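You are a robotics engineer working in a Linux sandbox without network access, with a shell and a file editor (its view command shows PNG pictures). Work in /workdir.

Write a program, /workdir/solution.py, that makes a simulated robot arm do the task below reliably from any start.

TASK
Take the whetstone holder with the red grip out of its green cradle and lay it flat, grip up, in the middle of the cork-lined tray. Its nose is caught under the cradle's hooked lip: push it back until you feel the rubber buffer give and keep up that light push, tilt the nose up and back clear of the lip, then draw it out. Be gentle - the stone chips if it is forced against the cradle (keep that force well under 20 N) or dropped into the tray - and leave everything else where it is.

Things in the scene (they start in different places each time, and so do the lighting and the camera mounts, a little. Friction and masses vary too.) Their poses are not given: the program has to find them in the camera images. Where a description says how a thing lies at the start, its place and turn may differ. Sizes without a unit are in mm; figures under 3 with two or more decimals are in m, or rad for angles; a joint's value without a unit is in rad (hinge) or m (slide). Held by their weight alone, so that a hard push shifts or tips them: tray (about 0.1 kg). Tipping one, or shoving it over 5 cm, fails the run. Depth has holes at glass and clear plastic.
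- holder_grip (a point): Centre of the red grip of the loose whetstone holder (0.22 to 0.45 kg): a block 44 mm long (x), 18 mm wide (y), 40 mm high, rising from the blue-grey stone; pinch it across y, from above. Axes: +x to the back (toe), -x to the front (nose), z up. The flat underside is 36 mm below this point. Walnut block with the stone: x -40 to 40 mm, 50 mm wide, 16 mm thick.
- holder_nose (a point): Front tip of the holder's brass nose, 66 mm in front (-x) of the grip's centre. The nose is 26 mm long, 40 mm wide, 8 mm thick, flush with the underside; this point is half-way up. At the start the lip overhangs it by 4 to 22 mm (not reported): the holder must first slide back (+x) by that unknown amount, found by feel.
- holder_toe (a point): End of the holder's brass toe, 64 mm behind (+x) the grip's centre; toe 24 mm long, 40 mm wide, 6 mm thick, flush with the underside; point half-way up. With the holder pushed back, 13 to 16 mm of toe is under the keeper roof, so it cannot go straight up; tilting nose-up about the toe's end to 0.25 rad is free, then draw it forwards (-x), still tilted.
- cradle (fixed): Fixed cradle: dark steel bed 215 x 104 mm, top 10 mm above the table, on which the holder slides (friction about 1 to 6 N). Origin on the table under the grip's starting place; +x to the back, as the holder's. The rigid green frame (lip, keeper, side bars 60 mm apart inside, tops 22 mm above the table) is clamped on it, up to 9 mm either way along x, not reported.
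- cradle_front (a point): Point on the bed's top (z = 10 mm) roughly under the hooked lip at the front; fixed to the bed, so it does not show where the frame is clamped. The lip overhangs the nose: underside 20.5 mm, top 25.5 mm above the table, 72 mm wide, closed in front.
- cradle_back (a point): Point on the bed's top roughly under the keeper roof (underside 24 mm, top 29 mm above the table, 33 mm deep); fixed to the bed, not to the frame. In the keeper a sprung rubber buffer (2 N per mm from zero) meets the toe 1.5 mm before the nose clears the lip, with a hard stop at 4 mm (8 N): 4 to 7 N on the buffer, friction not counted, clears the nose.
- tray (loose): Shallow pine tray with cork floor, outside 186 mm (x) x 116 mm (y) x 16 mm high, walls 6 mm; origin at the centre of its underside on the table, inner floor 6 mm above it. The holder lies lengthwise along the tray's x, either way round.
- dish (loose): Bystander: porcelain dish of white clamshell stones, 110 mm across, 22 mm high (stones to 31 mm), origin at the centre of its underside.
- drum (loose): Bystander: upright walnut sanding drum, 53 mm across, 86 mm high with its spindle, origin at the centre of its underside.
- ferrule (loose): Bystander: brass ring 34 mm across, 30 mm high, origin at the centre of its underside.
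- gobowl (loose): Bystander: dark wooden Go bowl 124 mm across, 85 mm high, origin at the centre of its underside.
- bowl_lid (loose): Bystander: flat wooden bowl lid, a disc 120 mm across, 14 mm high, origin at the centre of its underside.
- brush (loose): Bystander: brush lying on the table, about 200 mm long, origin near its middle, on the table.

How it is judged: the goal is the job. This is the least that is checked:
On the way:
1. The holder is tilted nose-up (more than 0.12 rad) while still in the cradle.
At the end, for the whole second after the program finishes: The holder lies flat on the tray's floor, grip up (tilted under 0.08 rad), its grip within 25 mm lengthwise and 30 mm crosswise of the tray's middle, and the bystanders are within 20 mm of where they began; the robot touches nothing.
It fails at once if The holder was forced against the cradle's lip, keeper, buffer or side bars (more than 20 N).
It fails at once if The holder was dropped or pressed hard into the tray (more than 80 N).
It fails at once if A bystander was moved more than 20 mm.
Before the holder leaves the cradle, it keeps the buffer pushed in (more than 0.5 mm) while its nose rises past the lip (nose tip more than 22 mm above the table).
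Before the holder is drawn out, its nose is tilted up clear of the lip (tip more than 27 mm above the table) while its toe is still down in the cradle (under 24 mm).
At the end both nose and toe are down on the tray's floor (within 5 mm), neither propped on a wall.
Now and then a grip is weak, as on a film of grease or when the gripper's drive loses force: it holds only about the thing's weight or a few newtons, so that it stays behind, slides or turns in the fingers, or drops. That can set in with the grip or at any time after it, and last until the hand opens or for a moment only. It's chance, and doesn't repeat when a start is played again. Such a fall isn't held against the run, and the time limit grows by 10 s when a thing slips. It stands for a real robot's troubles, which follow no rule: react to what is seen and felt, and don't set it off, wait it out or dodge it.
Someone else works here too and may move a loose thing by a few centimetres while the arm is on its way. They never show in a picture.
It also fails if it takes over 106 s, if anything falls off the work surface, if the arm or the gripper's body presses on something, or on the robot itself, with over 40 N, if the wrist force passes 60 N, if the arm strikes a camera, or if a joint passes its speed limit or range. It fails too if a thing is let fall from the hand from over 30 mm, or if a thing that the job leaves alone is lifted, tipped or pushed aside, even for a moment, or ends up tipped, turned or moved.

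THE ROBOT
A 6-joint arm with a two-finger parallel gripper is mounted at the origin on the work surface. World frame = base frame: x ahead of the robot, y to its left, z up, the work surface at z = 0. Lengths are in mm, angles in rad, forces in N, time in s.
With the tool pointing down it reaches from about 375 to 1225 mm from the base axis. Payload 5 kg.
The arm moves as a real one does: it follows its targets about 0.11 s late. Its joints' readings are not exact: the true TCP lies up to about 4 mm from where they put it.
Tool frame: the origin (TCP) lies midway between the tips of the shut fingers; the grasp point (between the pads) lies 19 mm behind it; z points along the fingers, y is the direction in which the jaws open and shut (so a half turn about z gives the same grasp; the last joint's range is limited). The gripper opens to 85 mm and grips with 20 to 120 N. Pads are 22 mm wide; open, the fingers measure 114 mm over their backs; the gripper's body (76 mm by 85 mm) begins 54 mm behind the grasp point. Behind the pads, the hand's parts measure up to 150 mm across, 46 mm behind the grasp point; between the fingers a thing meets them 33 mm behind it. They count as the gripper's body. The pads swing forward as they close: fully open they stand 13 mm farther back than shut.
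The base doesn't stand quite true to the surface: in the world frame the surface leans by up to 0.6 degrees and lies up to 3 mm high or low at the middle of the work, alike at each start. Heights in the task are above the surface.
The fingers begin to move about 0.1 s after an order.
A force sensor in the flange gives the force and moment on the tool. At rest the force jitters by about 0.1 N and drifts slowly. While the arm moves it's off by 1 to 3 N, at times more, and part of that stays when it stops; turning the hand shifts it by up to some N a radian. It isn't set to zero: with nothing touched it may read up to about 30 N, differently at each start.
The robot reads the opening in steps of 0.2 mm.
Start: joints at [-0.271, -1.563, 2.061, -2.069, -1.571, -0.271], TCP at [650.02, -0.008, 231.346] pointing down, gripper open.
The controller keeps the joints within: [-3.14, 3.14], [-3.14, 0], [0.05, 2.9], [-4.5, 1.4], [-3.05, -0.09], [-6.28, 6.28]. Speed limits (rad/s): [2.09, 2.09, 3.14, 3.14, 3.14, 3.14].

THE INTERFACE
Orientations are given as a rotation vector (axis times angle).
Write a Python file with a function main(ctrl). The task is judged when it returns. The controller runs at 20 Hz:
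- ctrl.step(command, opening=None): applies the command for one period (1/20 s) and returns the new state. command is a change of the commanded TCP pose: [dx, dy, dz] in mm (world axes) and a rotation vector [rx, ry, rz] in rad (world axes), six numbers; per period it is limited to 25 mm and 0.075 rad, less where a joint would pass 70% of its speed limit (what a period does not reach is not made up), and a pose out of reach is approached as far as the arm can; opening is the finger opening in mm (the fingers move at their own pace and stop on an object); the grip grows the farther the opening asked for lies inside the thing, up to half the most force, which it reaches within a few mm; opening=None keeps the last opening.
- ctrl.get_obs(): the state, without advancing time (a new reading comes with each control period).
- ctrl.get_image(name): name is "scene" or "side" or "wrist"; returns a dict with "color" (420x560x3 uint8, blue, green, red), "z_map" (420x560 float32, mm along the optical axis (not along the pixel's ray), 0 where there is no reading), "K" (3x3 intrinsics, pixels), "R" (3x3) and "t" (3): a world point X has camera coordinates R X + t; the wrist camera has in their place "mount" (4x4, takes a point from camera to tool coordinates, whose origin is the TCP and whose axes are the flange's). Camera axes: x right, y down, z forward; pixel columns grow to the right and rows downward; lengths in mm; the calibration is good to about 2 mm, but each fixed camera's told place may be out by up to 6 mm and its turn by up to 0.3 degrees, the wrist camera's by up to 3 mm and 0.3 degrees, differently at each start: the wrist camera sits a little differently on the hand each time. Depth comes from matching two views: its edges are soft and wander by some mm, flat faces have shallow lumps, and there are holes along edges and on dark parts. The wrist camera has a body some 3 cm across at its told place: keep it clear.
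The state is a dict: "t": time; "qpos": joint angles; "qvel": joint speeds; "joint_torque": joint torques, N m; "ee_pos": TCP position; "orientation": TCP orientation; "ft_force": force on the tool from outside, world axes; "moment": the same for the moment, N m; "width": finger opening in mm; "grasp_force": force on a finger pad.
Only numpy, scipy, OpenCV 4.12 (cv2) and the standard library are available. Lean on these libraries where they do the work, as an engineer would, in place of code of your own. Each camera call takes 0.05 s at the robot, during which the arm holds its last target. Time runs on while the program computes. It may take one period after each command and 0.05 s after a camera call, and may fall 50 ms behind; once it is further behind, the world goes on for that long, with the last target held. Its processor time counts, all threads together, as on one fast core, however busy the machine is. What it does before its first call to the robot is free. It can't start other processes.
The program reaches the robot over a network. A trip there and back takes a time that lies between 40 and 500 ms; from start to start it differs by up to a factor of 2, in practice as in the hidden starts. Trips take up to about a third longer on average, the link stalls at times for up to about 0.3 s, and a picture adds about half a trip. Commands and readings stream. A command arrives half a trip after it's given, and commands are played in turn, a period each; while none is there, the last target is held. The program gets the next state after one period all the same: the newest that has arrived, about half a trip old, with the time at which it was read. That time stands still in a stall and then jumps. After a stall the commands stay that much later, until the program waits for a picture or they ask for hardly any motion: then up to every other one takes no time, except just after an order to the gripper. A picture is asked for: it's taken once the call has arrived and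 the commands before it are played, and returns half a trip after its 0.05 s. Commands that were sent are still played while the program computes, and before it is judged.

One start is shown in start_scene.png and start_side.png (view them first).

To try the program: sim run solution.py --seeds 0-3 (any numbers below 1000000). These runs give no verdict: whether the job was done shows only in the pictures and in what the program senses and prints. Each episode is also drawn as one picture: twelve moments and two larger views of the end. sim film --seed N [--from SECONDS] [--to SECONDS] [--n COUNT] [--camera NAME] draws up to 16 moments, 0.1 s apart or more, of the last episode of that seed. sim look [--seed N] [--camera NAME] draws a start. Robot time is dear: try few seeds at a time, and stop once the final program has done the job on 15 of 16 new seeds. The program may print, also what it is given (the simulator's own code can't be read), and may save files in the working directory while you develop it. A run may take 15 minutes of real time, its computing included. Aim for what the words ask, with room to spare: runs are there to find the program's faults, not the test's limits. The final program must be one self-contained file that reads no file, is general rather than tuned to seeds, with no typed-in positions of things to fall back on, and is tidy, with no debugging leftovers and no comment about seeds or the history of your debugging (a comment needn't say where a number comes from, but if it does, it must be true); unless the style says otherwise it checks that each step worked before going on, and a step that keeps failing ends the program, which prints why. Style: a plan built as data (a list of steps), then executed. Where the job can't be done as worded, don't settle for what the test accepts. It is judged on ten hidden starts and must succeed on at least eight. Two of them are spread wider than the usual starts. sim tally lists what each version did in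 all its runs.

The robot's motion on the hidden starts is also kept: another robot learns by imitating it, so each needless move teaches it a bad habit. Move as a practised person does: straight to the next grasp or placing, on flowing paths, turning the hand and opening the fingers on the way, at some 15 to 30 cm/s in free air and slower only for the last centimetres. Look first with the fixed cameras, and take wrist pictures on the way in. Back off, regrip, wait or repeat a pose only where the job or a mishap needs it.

View /workdir/start_scene.png

View /workdir/start_side.png

```bash
cd /workdir; ls -la; sim --help; sim run --help; sim look --help; sim film --help; nproc; python3 -V
```

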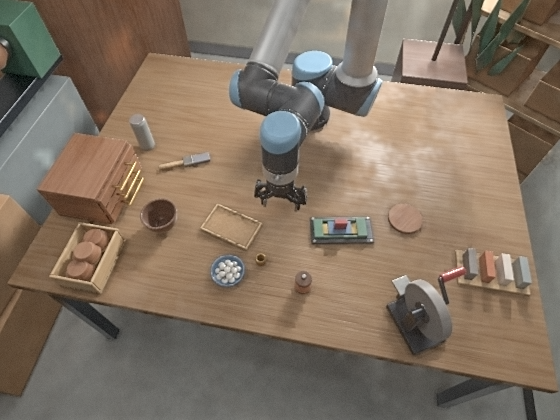

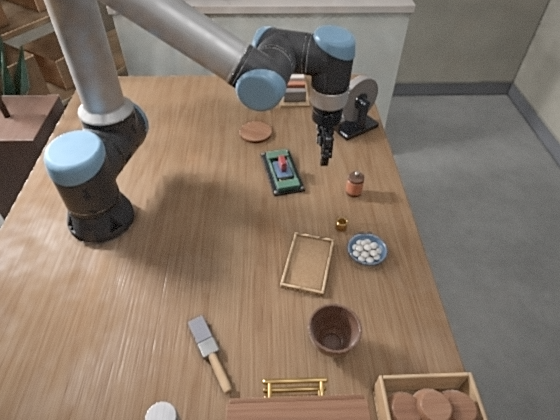

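```text
total 676
drwxr-xr-x  3 agent agent   4096 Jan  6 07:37 .
drwxr-xr-x 23 root  root    4096 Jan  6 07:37 ..
drwxr-xr-x  2 agent agent   4096 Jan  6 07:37 pics
-rw-r--r--  1 agent agent 337871 Jan  1  1970 start_scene.png
-rw-r--r--  1 agent agent 337624 Jan  1  1970 start_side.png
usage: sim [-h] {run,look,film,tally} ...

positional arguments:
  {run,look,film,tally}

options:
  -h, --help            show this help message and exit
usage: sim run [-h] [--seeds SEEDS] [--film] program

positional arguments:
  program

options:
  -h, --help     show this help message and exit
  --seeds SEEDS
  --film
usage: sim look [-h] [--seed SEED] [--camera CAMERA]

options:
  -h, --help       show this help message and exit
  --seed SEED
  --camera CAMERA
usage: sim film [-h] [--seed SEED] [--from START] [--to STOP] [--n N]
                [--camera CAMERA]

options:
  -h, --help       show this help message and exit
  --seed SEED
  --from START
  --to STOP
  --n N
  --camera CAMERA
4
Python 3.13.15
```

```bash
cd /workdir; for s in 1 2 3 4 5 6; do sim look --seed $s; done; sim look --seed 1 --camera wrist; ls -la pics; python3 -c "import matplotlib; print('mpl')"; python3 -c "import scipy; print(scipy.__version__)"
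```

```text
picture: /workdir/pics/look_1.png
picture: /workdir/pics/look_2.png
picture: /workdir/pics/look_3.png
picture: /workdir/pics/look_4.png
picture: /workdir/pics/look_5.png
picture: /workdir/pics/look_6.png
picture: /workdir/pics/look_7.png
total 2316
drwxr-xr-x 2 agent agent   4096 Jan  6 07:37 .
drwxr-xr-x 3 agent agent   4096 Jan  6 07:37 ..
-rw-r--r-- 1 agent agent 342752 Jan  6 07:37 look_1.png
-rw-r--r-- 1 agent agent 340696 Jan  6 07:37 look_2.png
-rw-r--r-- 1 agent agent 337471 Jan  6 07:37 look_3.png
-rw-r--r-- 1 agent agent 336604 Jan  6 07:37 look_4.png
-rw-r--r-- 1 agent agent 344625 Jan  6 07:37 look_5.png
-rw-r--r-- 1 agent agent 338440 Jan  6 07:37 look_6.png
-rw-r--r-- 1 agent agent 304723 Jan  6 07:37 look_7.png
1.16.1
Traceback (most recent call last):
  File "<string>", line 1, in <module>
    import matplotlib; print('mpl')
    ^^^^^^^^^^^^^^^^^
ModuleNotFoundError: No module named 'matplotlib'
```

```bash
cd /workdir; python3 -c "
import cv2,numpy as np
im=[cv2.imread(f'pics/look_{i}.png') for i in range(1,7)]
cv2.imwrite('m.png',np.vstack([np.hstack(im[:3]),np.hstack(im[3:])]))"
```

View /workdir/m.png

View /workdir/pics/look_7.png

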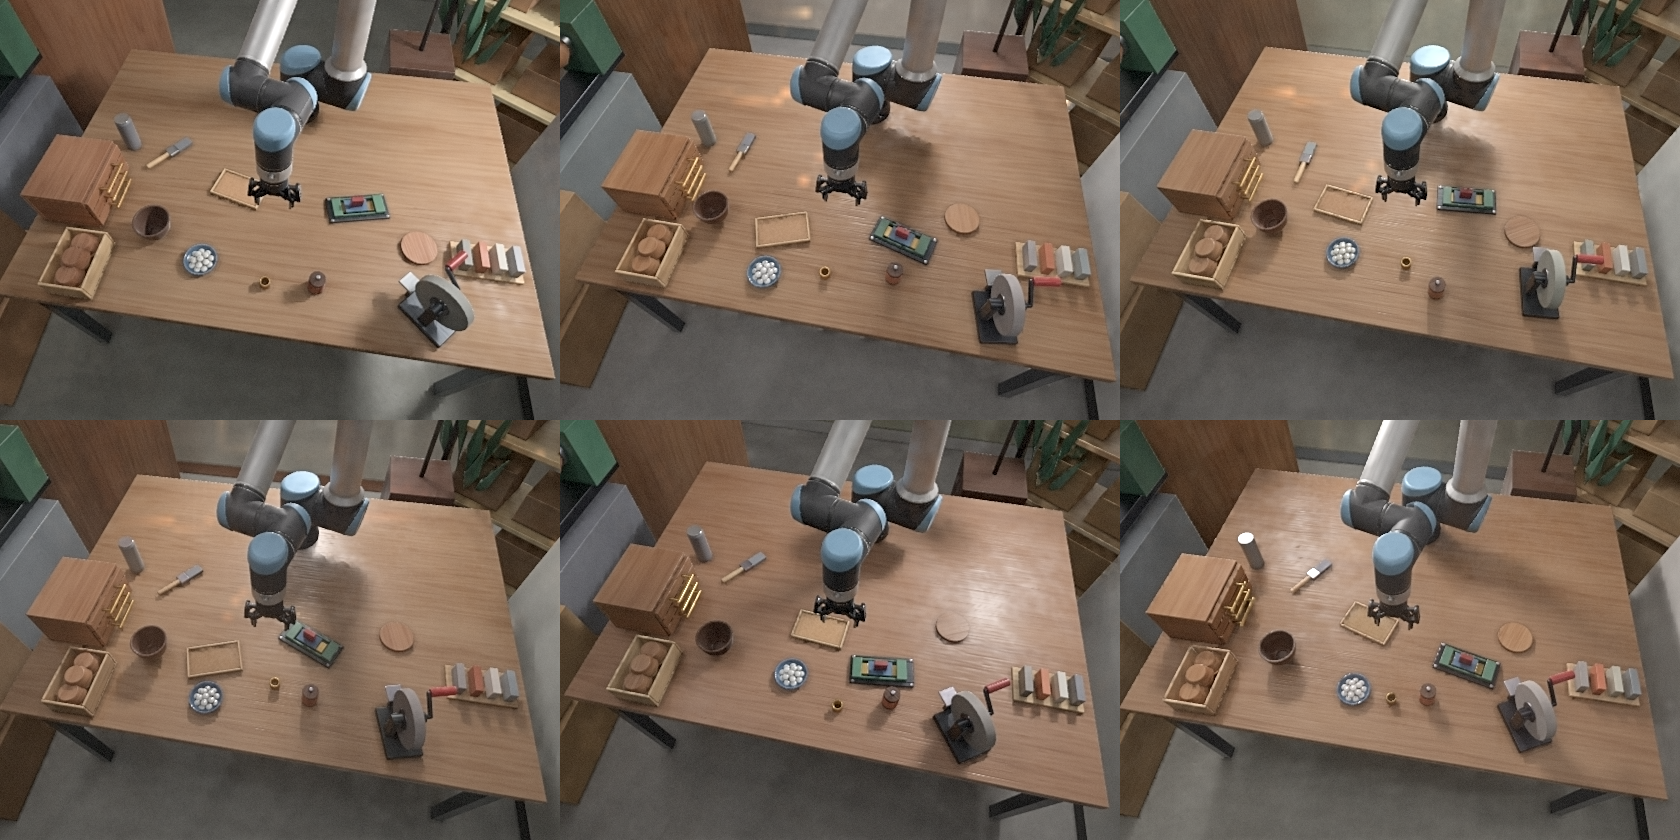

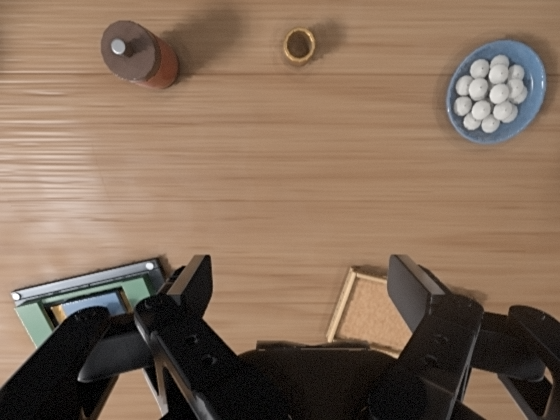

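```bash
cd /workdir; mkdir -p data; cat > cap.py <<'E'
import numpy as np, pickle, time, os
def main(ctrl):
    o=ctrl.get_obs(); print(o)
    d={'obs':o}
    for n in ('scene','side','wrist'):
        d[n]=ctrl.get_image(n); print(n,ctrl.get_obs()['t'])
    for n in ('scene','side','wrist'):
        print({k:np.round(v,3).tolist() for k,v in d[n].items() if k not in('color','z_map')})
    k=len(os.listdir('/workdir/data'))
    pickle.dump(d,open(f'/workdir/data/start_{int(abs(o["ft_force"][0])*1e4)}.pkl','wb'))
E
sim run cap.py --seeds 1-4; ls data
```

```text
seed 1: ran (2.28 s)
  peaks (forces smoothed over 0.04 s; joint_speed as a share of its limit): {'wrist_N': 0.03, 'joint_speed': 0.0}
  printed:
    {'t': 0.0, 'qpos': array([-0.27099968, -1.56329871,  2.06120014, -2.06880171, -1.57079872,
           -0.27099877]), 'qvel': array([-0.00038381,  0.00086436, -0.0032927 , -0.00017899,  0.00433169,
            0.00295135]), 'joint_torque': array([-5.09781926e-02, -4.23435984e+01, -4.13051800e+01, -4.12314927e+00,
            1.78220909e-02,  2.12326355e-02]), 'ee_pos': array([ 6.50020304e+02, -8.01697872e-03,  2.31345456e+02]), 'orientation': array([ 3.14156252e+00, -1.41783031e-06,  1.56311082e-04]), 'ft_force': array([  1.76279407, -11.94628676,  -5.32712473]), 'moment': array([-0.03090328,  0.07986138, -0.18047338]), 'grasp_force': 0.0, 'width': 85.47}
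    scene 0.225
    side 0.5
    wrist 0.8833
    {'K': [[387.587, 0.0, 277.758], [0.0, 387.587, 204.77], [0.0, 0.0, 1.0]], 'R': [[-0.147, 0.989, 0.009], [0.834, 0.129, -0.537], [-0.532, -0.072, -0.844]], 't': [79.028, -416.355, 1662.144]}
    {'K': [[426.625, 0.0, 282.814], [0.0, 426.625, 205.927], [0.0, 0.0, 1.0]], 'R': [[0.997, -0.079, -0.016], [-0.069, -0.727, -0.683], [0.042, 0.682, -0.73]], 't': [-538.364, 65.637, 1301.986]}
    {'K': [[292.543, 0.0, 283.417], [0.0, 292.543, 206.922], [0.0, 0.0, 1.0]], 'mount': [[0.0, -0.965, -0.263, 67.379], [1.0, 0.0, -0.001, -9.157], [0.001, -0.263, 0.965, -143.221], [0.0, 0.0, 0.0, 1.0]]}
seed 2: ran (1.98 s)
  peaks (forces smoothed over 0.04 s; joint_speed as a share of its limit): {'wrist_N': 0.03, 'joint_speed': 0.0}
  printed:
    {'t': 0.0, 'qpos': array([-0.27099642, -1.56329863,  2.0612017 , -2.06879952, -1.57080135,
           -0.27099683]), 'qvel': array([-0.00085151, -0.00147723,  0.00229493,  0.00133028,  0.00251442,
           -0.00307882]), 'joint_torque': array([-5.58181052e-02, -4.23636034e+01, -4.13172993e+01, -4.12697205e+00,
           -5.19719221e-03, -1.62492785e-02]), 'ee_pos': array([ 6.50018651e+02, -6.23372439e-03,  2.31344176e+02]), 'orientation': array([3.14156101e+00, 6.47375837e-07, 1.49423823e-04]), 'ft_force': array([ -0.49246701,  -4.39607182, -17.76223846]), 'moment': array([ 0.30660153, -0.02902235, -0.00048494]), 'grasp_force': 0.0, 'width': 85.47}
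    scene 0.225
    side 0.425
    wrist 0.6333
    {'K': [[387.587, 0.0, 277.758], [0.0, 387.587, 204.77], [0.0, 0.0, 1.0]], 'R': [[-0.186, 0.983, -0.008], [0.831, 0.153, -0.534], [-0.524, -0.106, -0.845]], 't': [124.56, -422.555, 1689.121]}
    {'K': [[426.625, 0.0, 282.814], [0.0, 426.625, 205.927], [0.0, 0.0, 1.0]], 'R': [[0.998, -0.069, 0.014], [-0.042, -0.744, -0.667], [0.056, 0.664, -0.745]], 't': [-555.664, 38.845, 1308.42]}
    {'K': [[292.543, 0.0, 283.417], [0.0, 292.543, 206.922], [0.0, 0.0, 1.0]], 'mount': [[0.0, -0.965, -0.263, 67.382], [1.0, 0.0, -0.001, -9.158], [0.001, -0.263, 0.965, -143.217], [0.0, 0.0, 0.0, 1.0]]}
seed 3: ran (1.93 s)
  peaks (forces smoothed over 0.04 s; joint_speed as a share of its limit): {'wrist_N': 0.03, 'joint_speed': 0.0}
  printed:
    {'t': 0.0, 'qpos': array([-0.27099877, -1.56329906,  2.06119928, -2.0687998 , -1.57079547,
           -0.27100005]), 'qvel': array([-0.00146915,  0.00207712,  0.00032039,  0.00207684, -0.00049901,
           -0.00219808]), 'joint_torque': array([-7.48128664e-02, -4.23972137e+01, -4.13224122e+01, -4.10151075e+00,
            5.51222320e-03, -3.15603055e-03]), 'ee_pos': array([ 6.50020473e+02, -6.49326293e-03,  2.31345983e+02]), 'orientation': array([3.14156584e+00, 2.01267138e-06, 1.56628842e-04]), 'ft_force': array([5.8784561 , 0.11359919, 0.81702562]), 'moment': array([-0.00442947, -0.08114008,  0.01418013]), 'grasp_force': 0.0, 'width': 85.47}
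    scene 0.15
    side 0.375
    wrist 0.5833
    {'K': [[387.587, 0.0, 277.758], [0.0, 387.587, 204.77], [0.0, 0.0, 1.0]], 'R': [[-0.178, 0.984, -0.003], [0.833, 0.149, -0.532], [-0.523, -0.097, -0.847]], 't': [122.771, -423.536, 1688.255]}
    {'K': [[426.625, 0.0, 282.814], [0.0, 426.625, 205.927], [0.0, 0.0, 1.0]], 'R': [[0.998, -0.064, 0.011], [-0.039, -0.73, -0.682], [0.051, 0.68, -0.731]], 't': [-531.237, 44.09, 1281.549]}
    {'K': [[292.543, 0.0, 283.417], [0.0, 292.543, 206.922], [0.0, 0.0, 1.0]], 'mount': [[0.0, -0.965, -0.263, 67.379], [1.0, 0.0, -0.001, -9.159], [0.001, -0.263, 0.965, -143.222], [0.0, 0.0, 0.0, 1.0]]}
seed 4: ran (2.2 s)
  peaks (forces smoothed over 0.04 s; joint_speed as a share of its limit): {'wrist_N': 0.03, 'joint_speed': 0.0}
  printed:
    {'t': 0.0, 'qpos': array([-0.27099911, -1.56329861,  2.06120102, -2.06879786, -1.57079822,
           -0.27100021]), 'qvel': array([-7.56285708e-05,  1.09133968e-03, -1.15681371e-03, -1.69698625e-03,
           -1.48912580e-03,  5.71042074e-04]), 'joint_torque': array([-5.97759892e-02, -4.23812121e+01, -4.13225138e+01, -4.11797216e+00,
           -2.54934036e-02, -1.23205559e-02]), 'ee_pos': array([ 6.50018801e+02, -7.07707202e-03,  2.31344389e+02]), 'orientation': array([3.14156429e+00, 1.73787373e-06, 1.49228203e-04]), 'ft_force': array([-14.78578913,  -1.36149474,  -4.40071965]), 'moment': array([-0.01123202,  0.40696068, -0.07892164]), 'grasp_force': 0.0, 'width': 85.47}
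    scene 0.2333
    side 0.5417
    wrist 0.825
    {'K': [[387.587, 0.0, 277.758], [0.0, 387.587, 204.77], [0.0, 0.0, 1.0]], 'R': [[-0.167, 0.986, -0.002], [0.824, 0.139, -0.549], [-0.541, -0.094, -0.836]], 't': [82.97, -392.298, 1697.949]}
    {'K': [[426.625, 0.0, 282.814], [0.0, 426.625, 205.927], [0.0, 0.0, 1.0]], 'R': [[1.0, -0.01, 0.004], [-0.004, -0.728, -0.685], [0.01, 0.685, -0.728]], 't': [-514.218, 25.462, 1348.046]}
    {'K': [[292.543, 0.0, 283.417], [0.0, 292.543, 206.922], [0.0, 0.0, 1.0]], 'mount': [[0.0, -0.965, -0.263, 67.378], [1.0, 0.0, -0.001, -9.156], [0.001, -0.263, 0.965, -143.221], [0.0, 0.0, 0.0, 1.0]]}
4 run
start_147857.pkl
start_17627.pkl
start_4924.pkl
start_58784.pkl
```

```bash
cd /workdir; cd data; mv start_17627.pkl s1.pkl; mv start_4924.pkl s2.pkl; mv start_58784.pkl s3.pkl; mv start_147857.pkl s4.pkl; cd ..
cat > viz.py <<'E'
import numpy as np, cv2, pickle
from scipy.spatial.transform import Rotation as Rot
def cloud(im,R,t):
    K=im['K'];z=im['z_map'];v,u=np.mgrid[:420,:560]
    P=np.dstack([(u-K[0,2])/K[0,0]*z,(v-K[1,2])/K[1,1]*z,z])
    return (P-t)@R
def ortho(img,K,R,t,xs,ys,z):
    X,Y=np.meshgrid(xs,ys,indexing='ij')
    P=np.dstack([X,Y,np.full_like(X,z)])@R.T+t
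    u=(P[...,0]/P[...,2]*K[0,0]+K[0,2]).astype('f4');v=(P[...,1]/P[...,2]*K[1,1]+K[1,2]).astype('f4')
    return cv2.remap(img,u,v,cv2.INTER_CUBIC if img.ndim==3 else cv2.INTER_NEAREST)
def hcol(h,z,lo=-10,hi=40):
    c=cv2.applyColorMap(np.clip((h-lo)/(hi-lo)*255,0,255).astype('u1'),cv2.COLORMAP_TURBO);c[z==0]=0;return c
if __name__=='__main__':
  rows=[]
  for s in (1,2,4):
    d=pickle.load(open(f'data/s{s}.pkl','rb'));r=[]
    for n in('scene','side'):
        im=d[n];P=cloud(im,im['R'],im['t'])
        xs=np.arange(400,900,1.);ys=np.arange(-350,400,1.)
        r.append(np.hstack([ortho(im['color'],im['K'],im['R'],im['t'],xs,ys,10),ortho(hcol(P[...,2],im['z_map']),im['K'],im['R'],im['t'],xs,ys,10)]))
    cv2.imwrite(f'm{s}.png',np.vstack(r))
E
python3 viz.py
```

View /workdir/m1.png

View /workdir/m4.png

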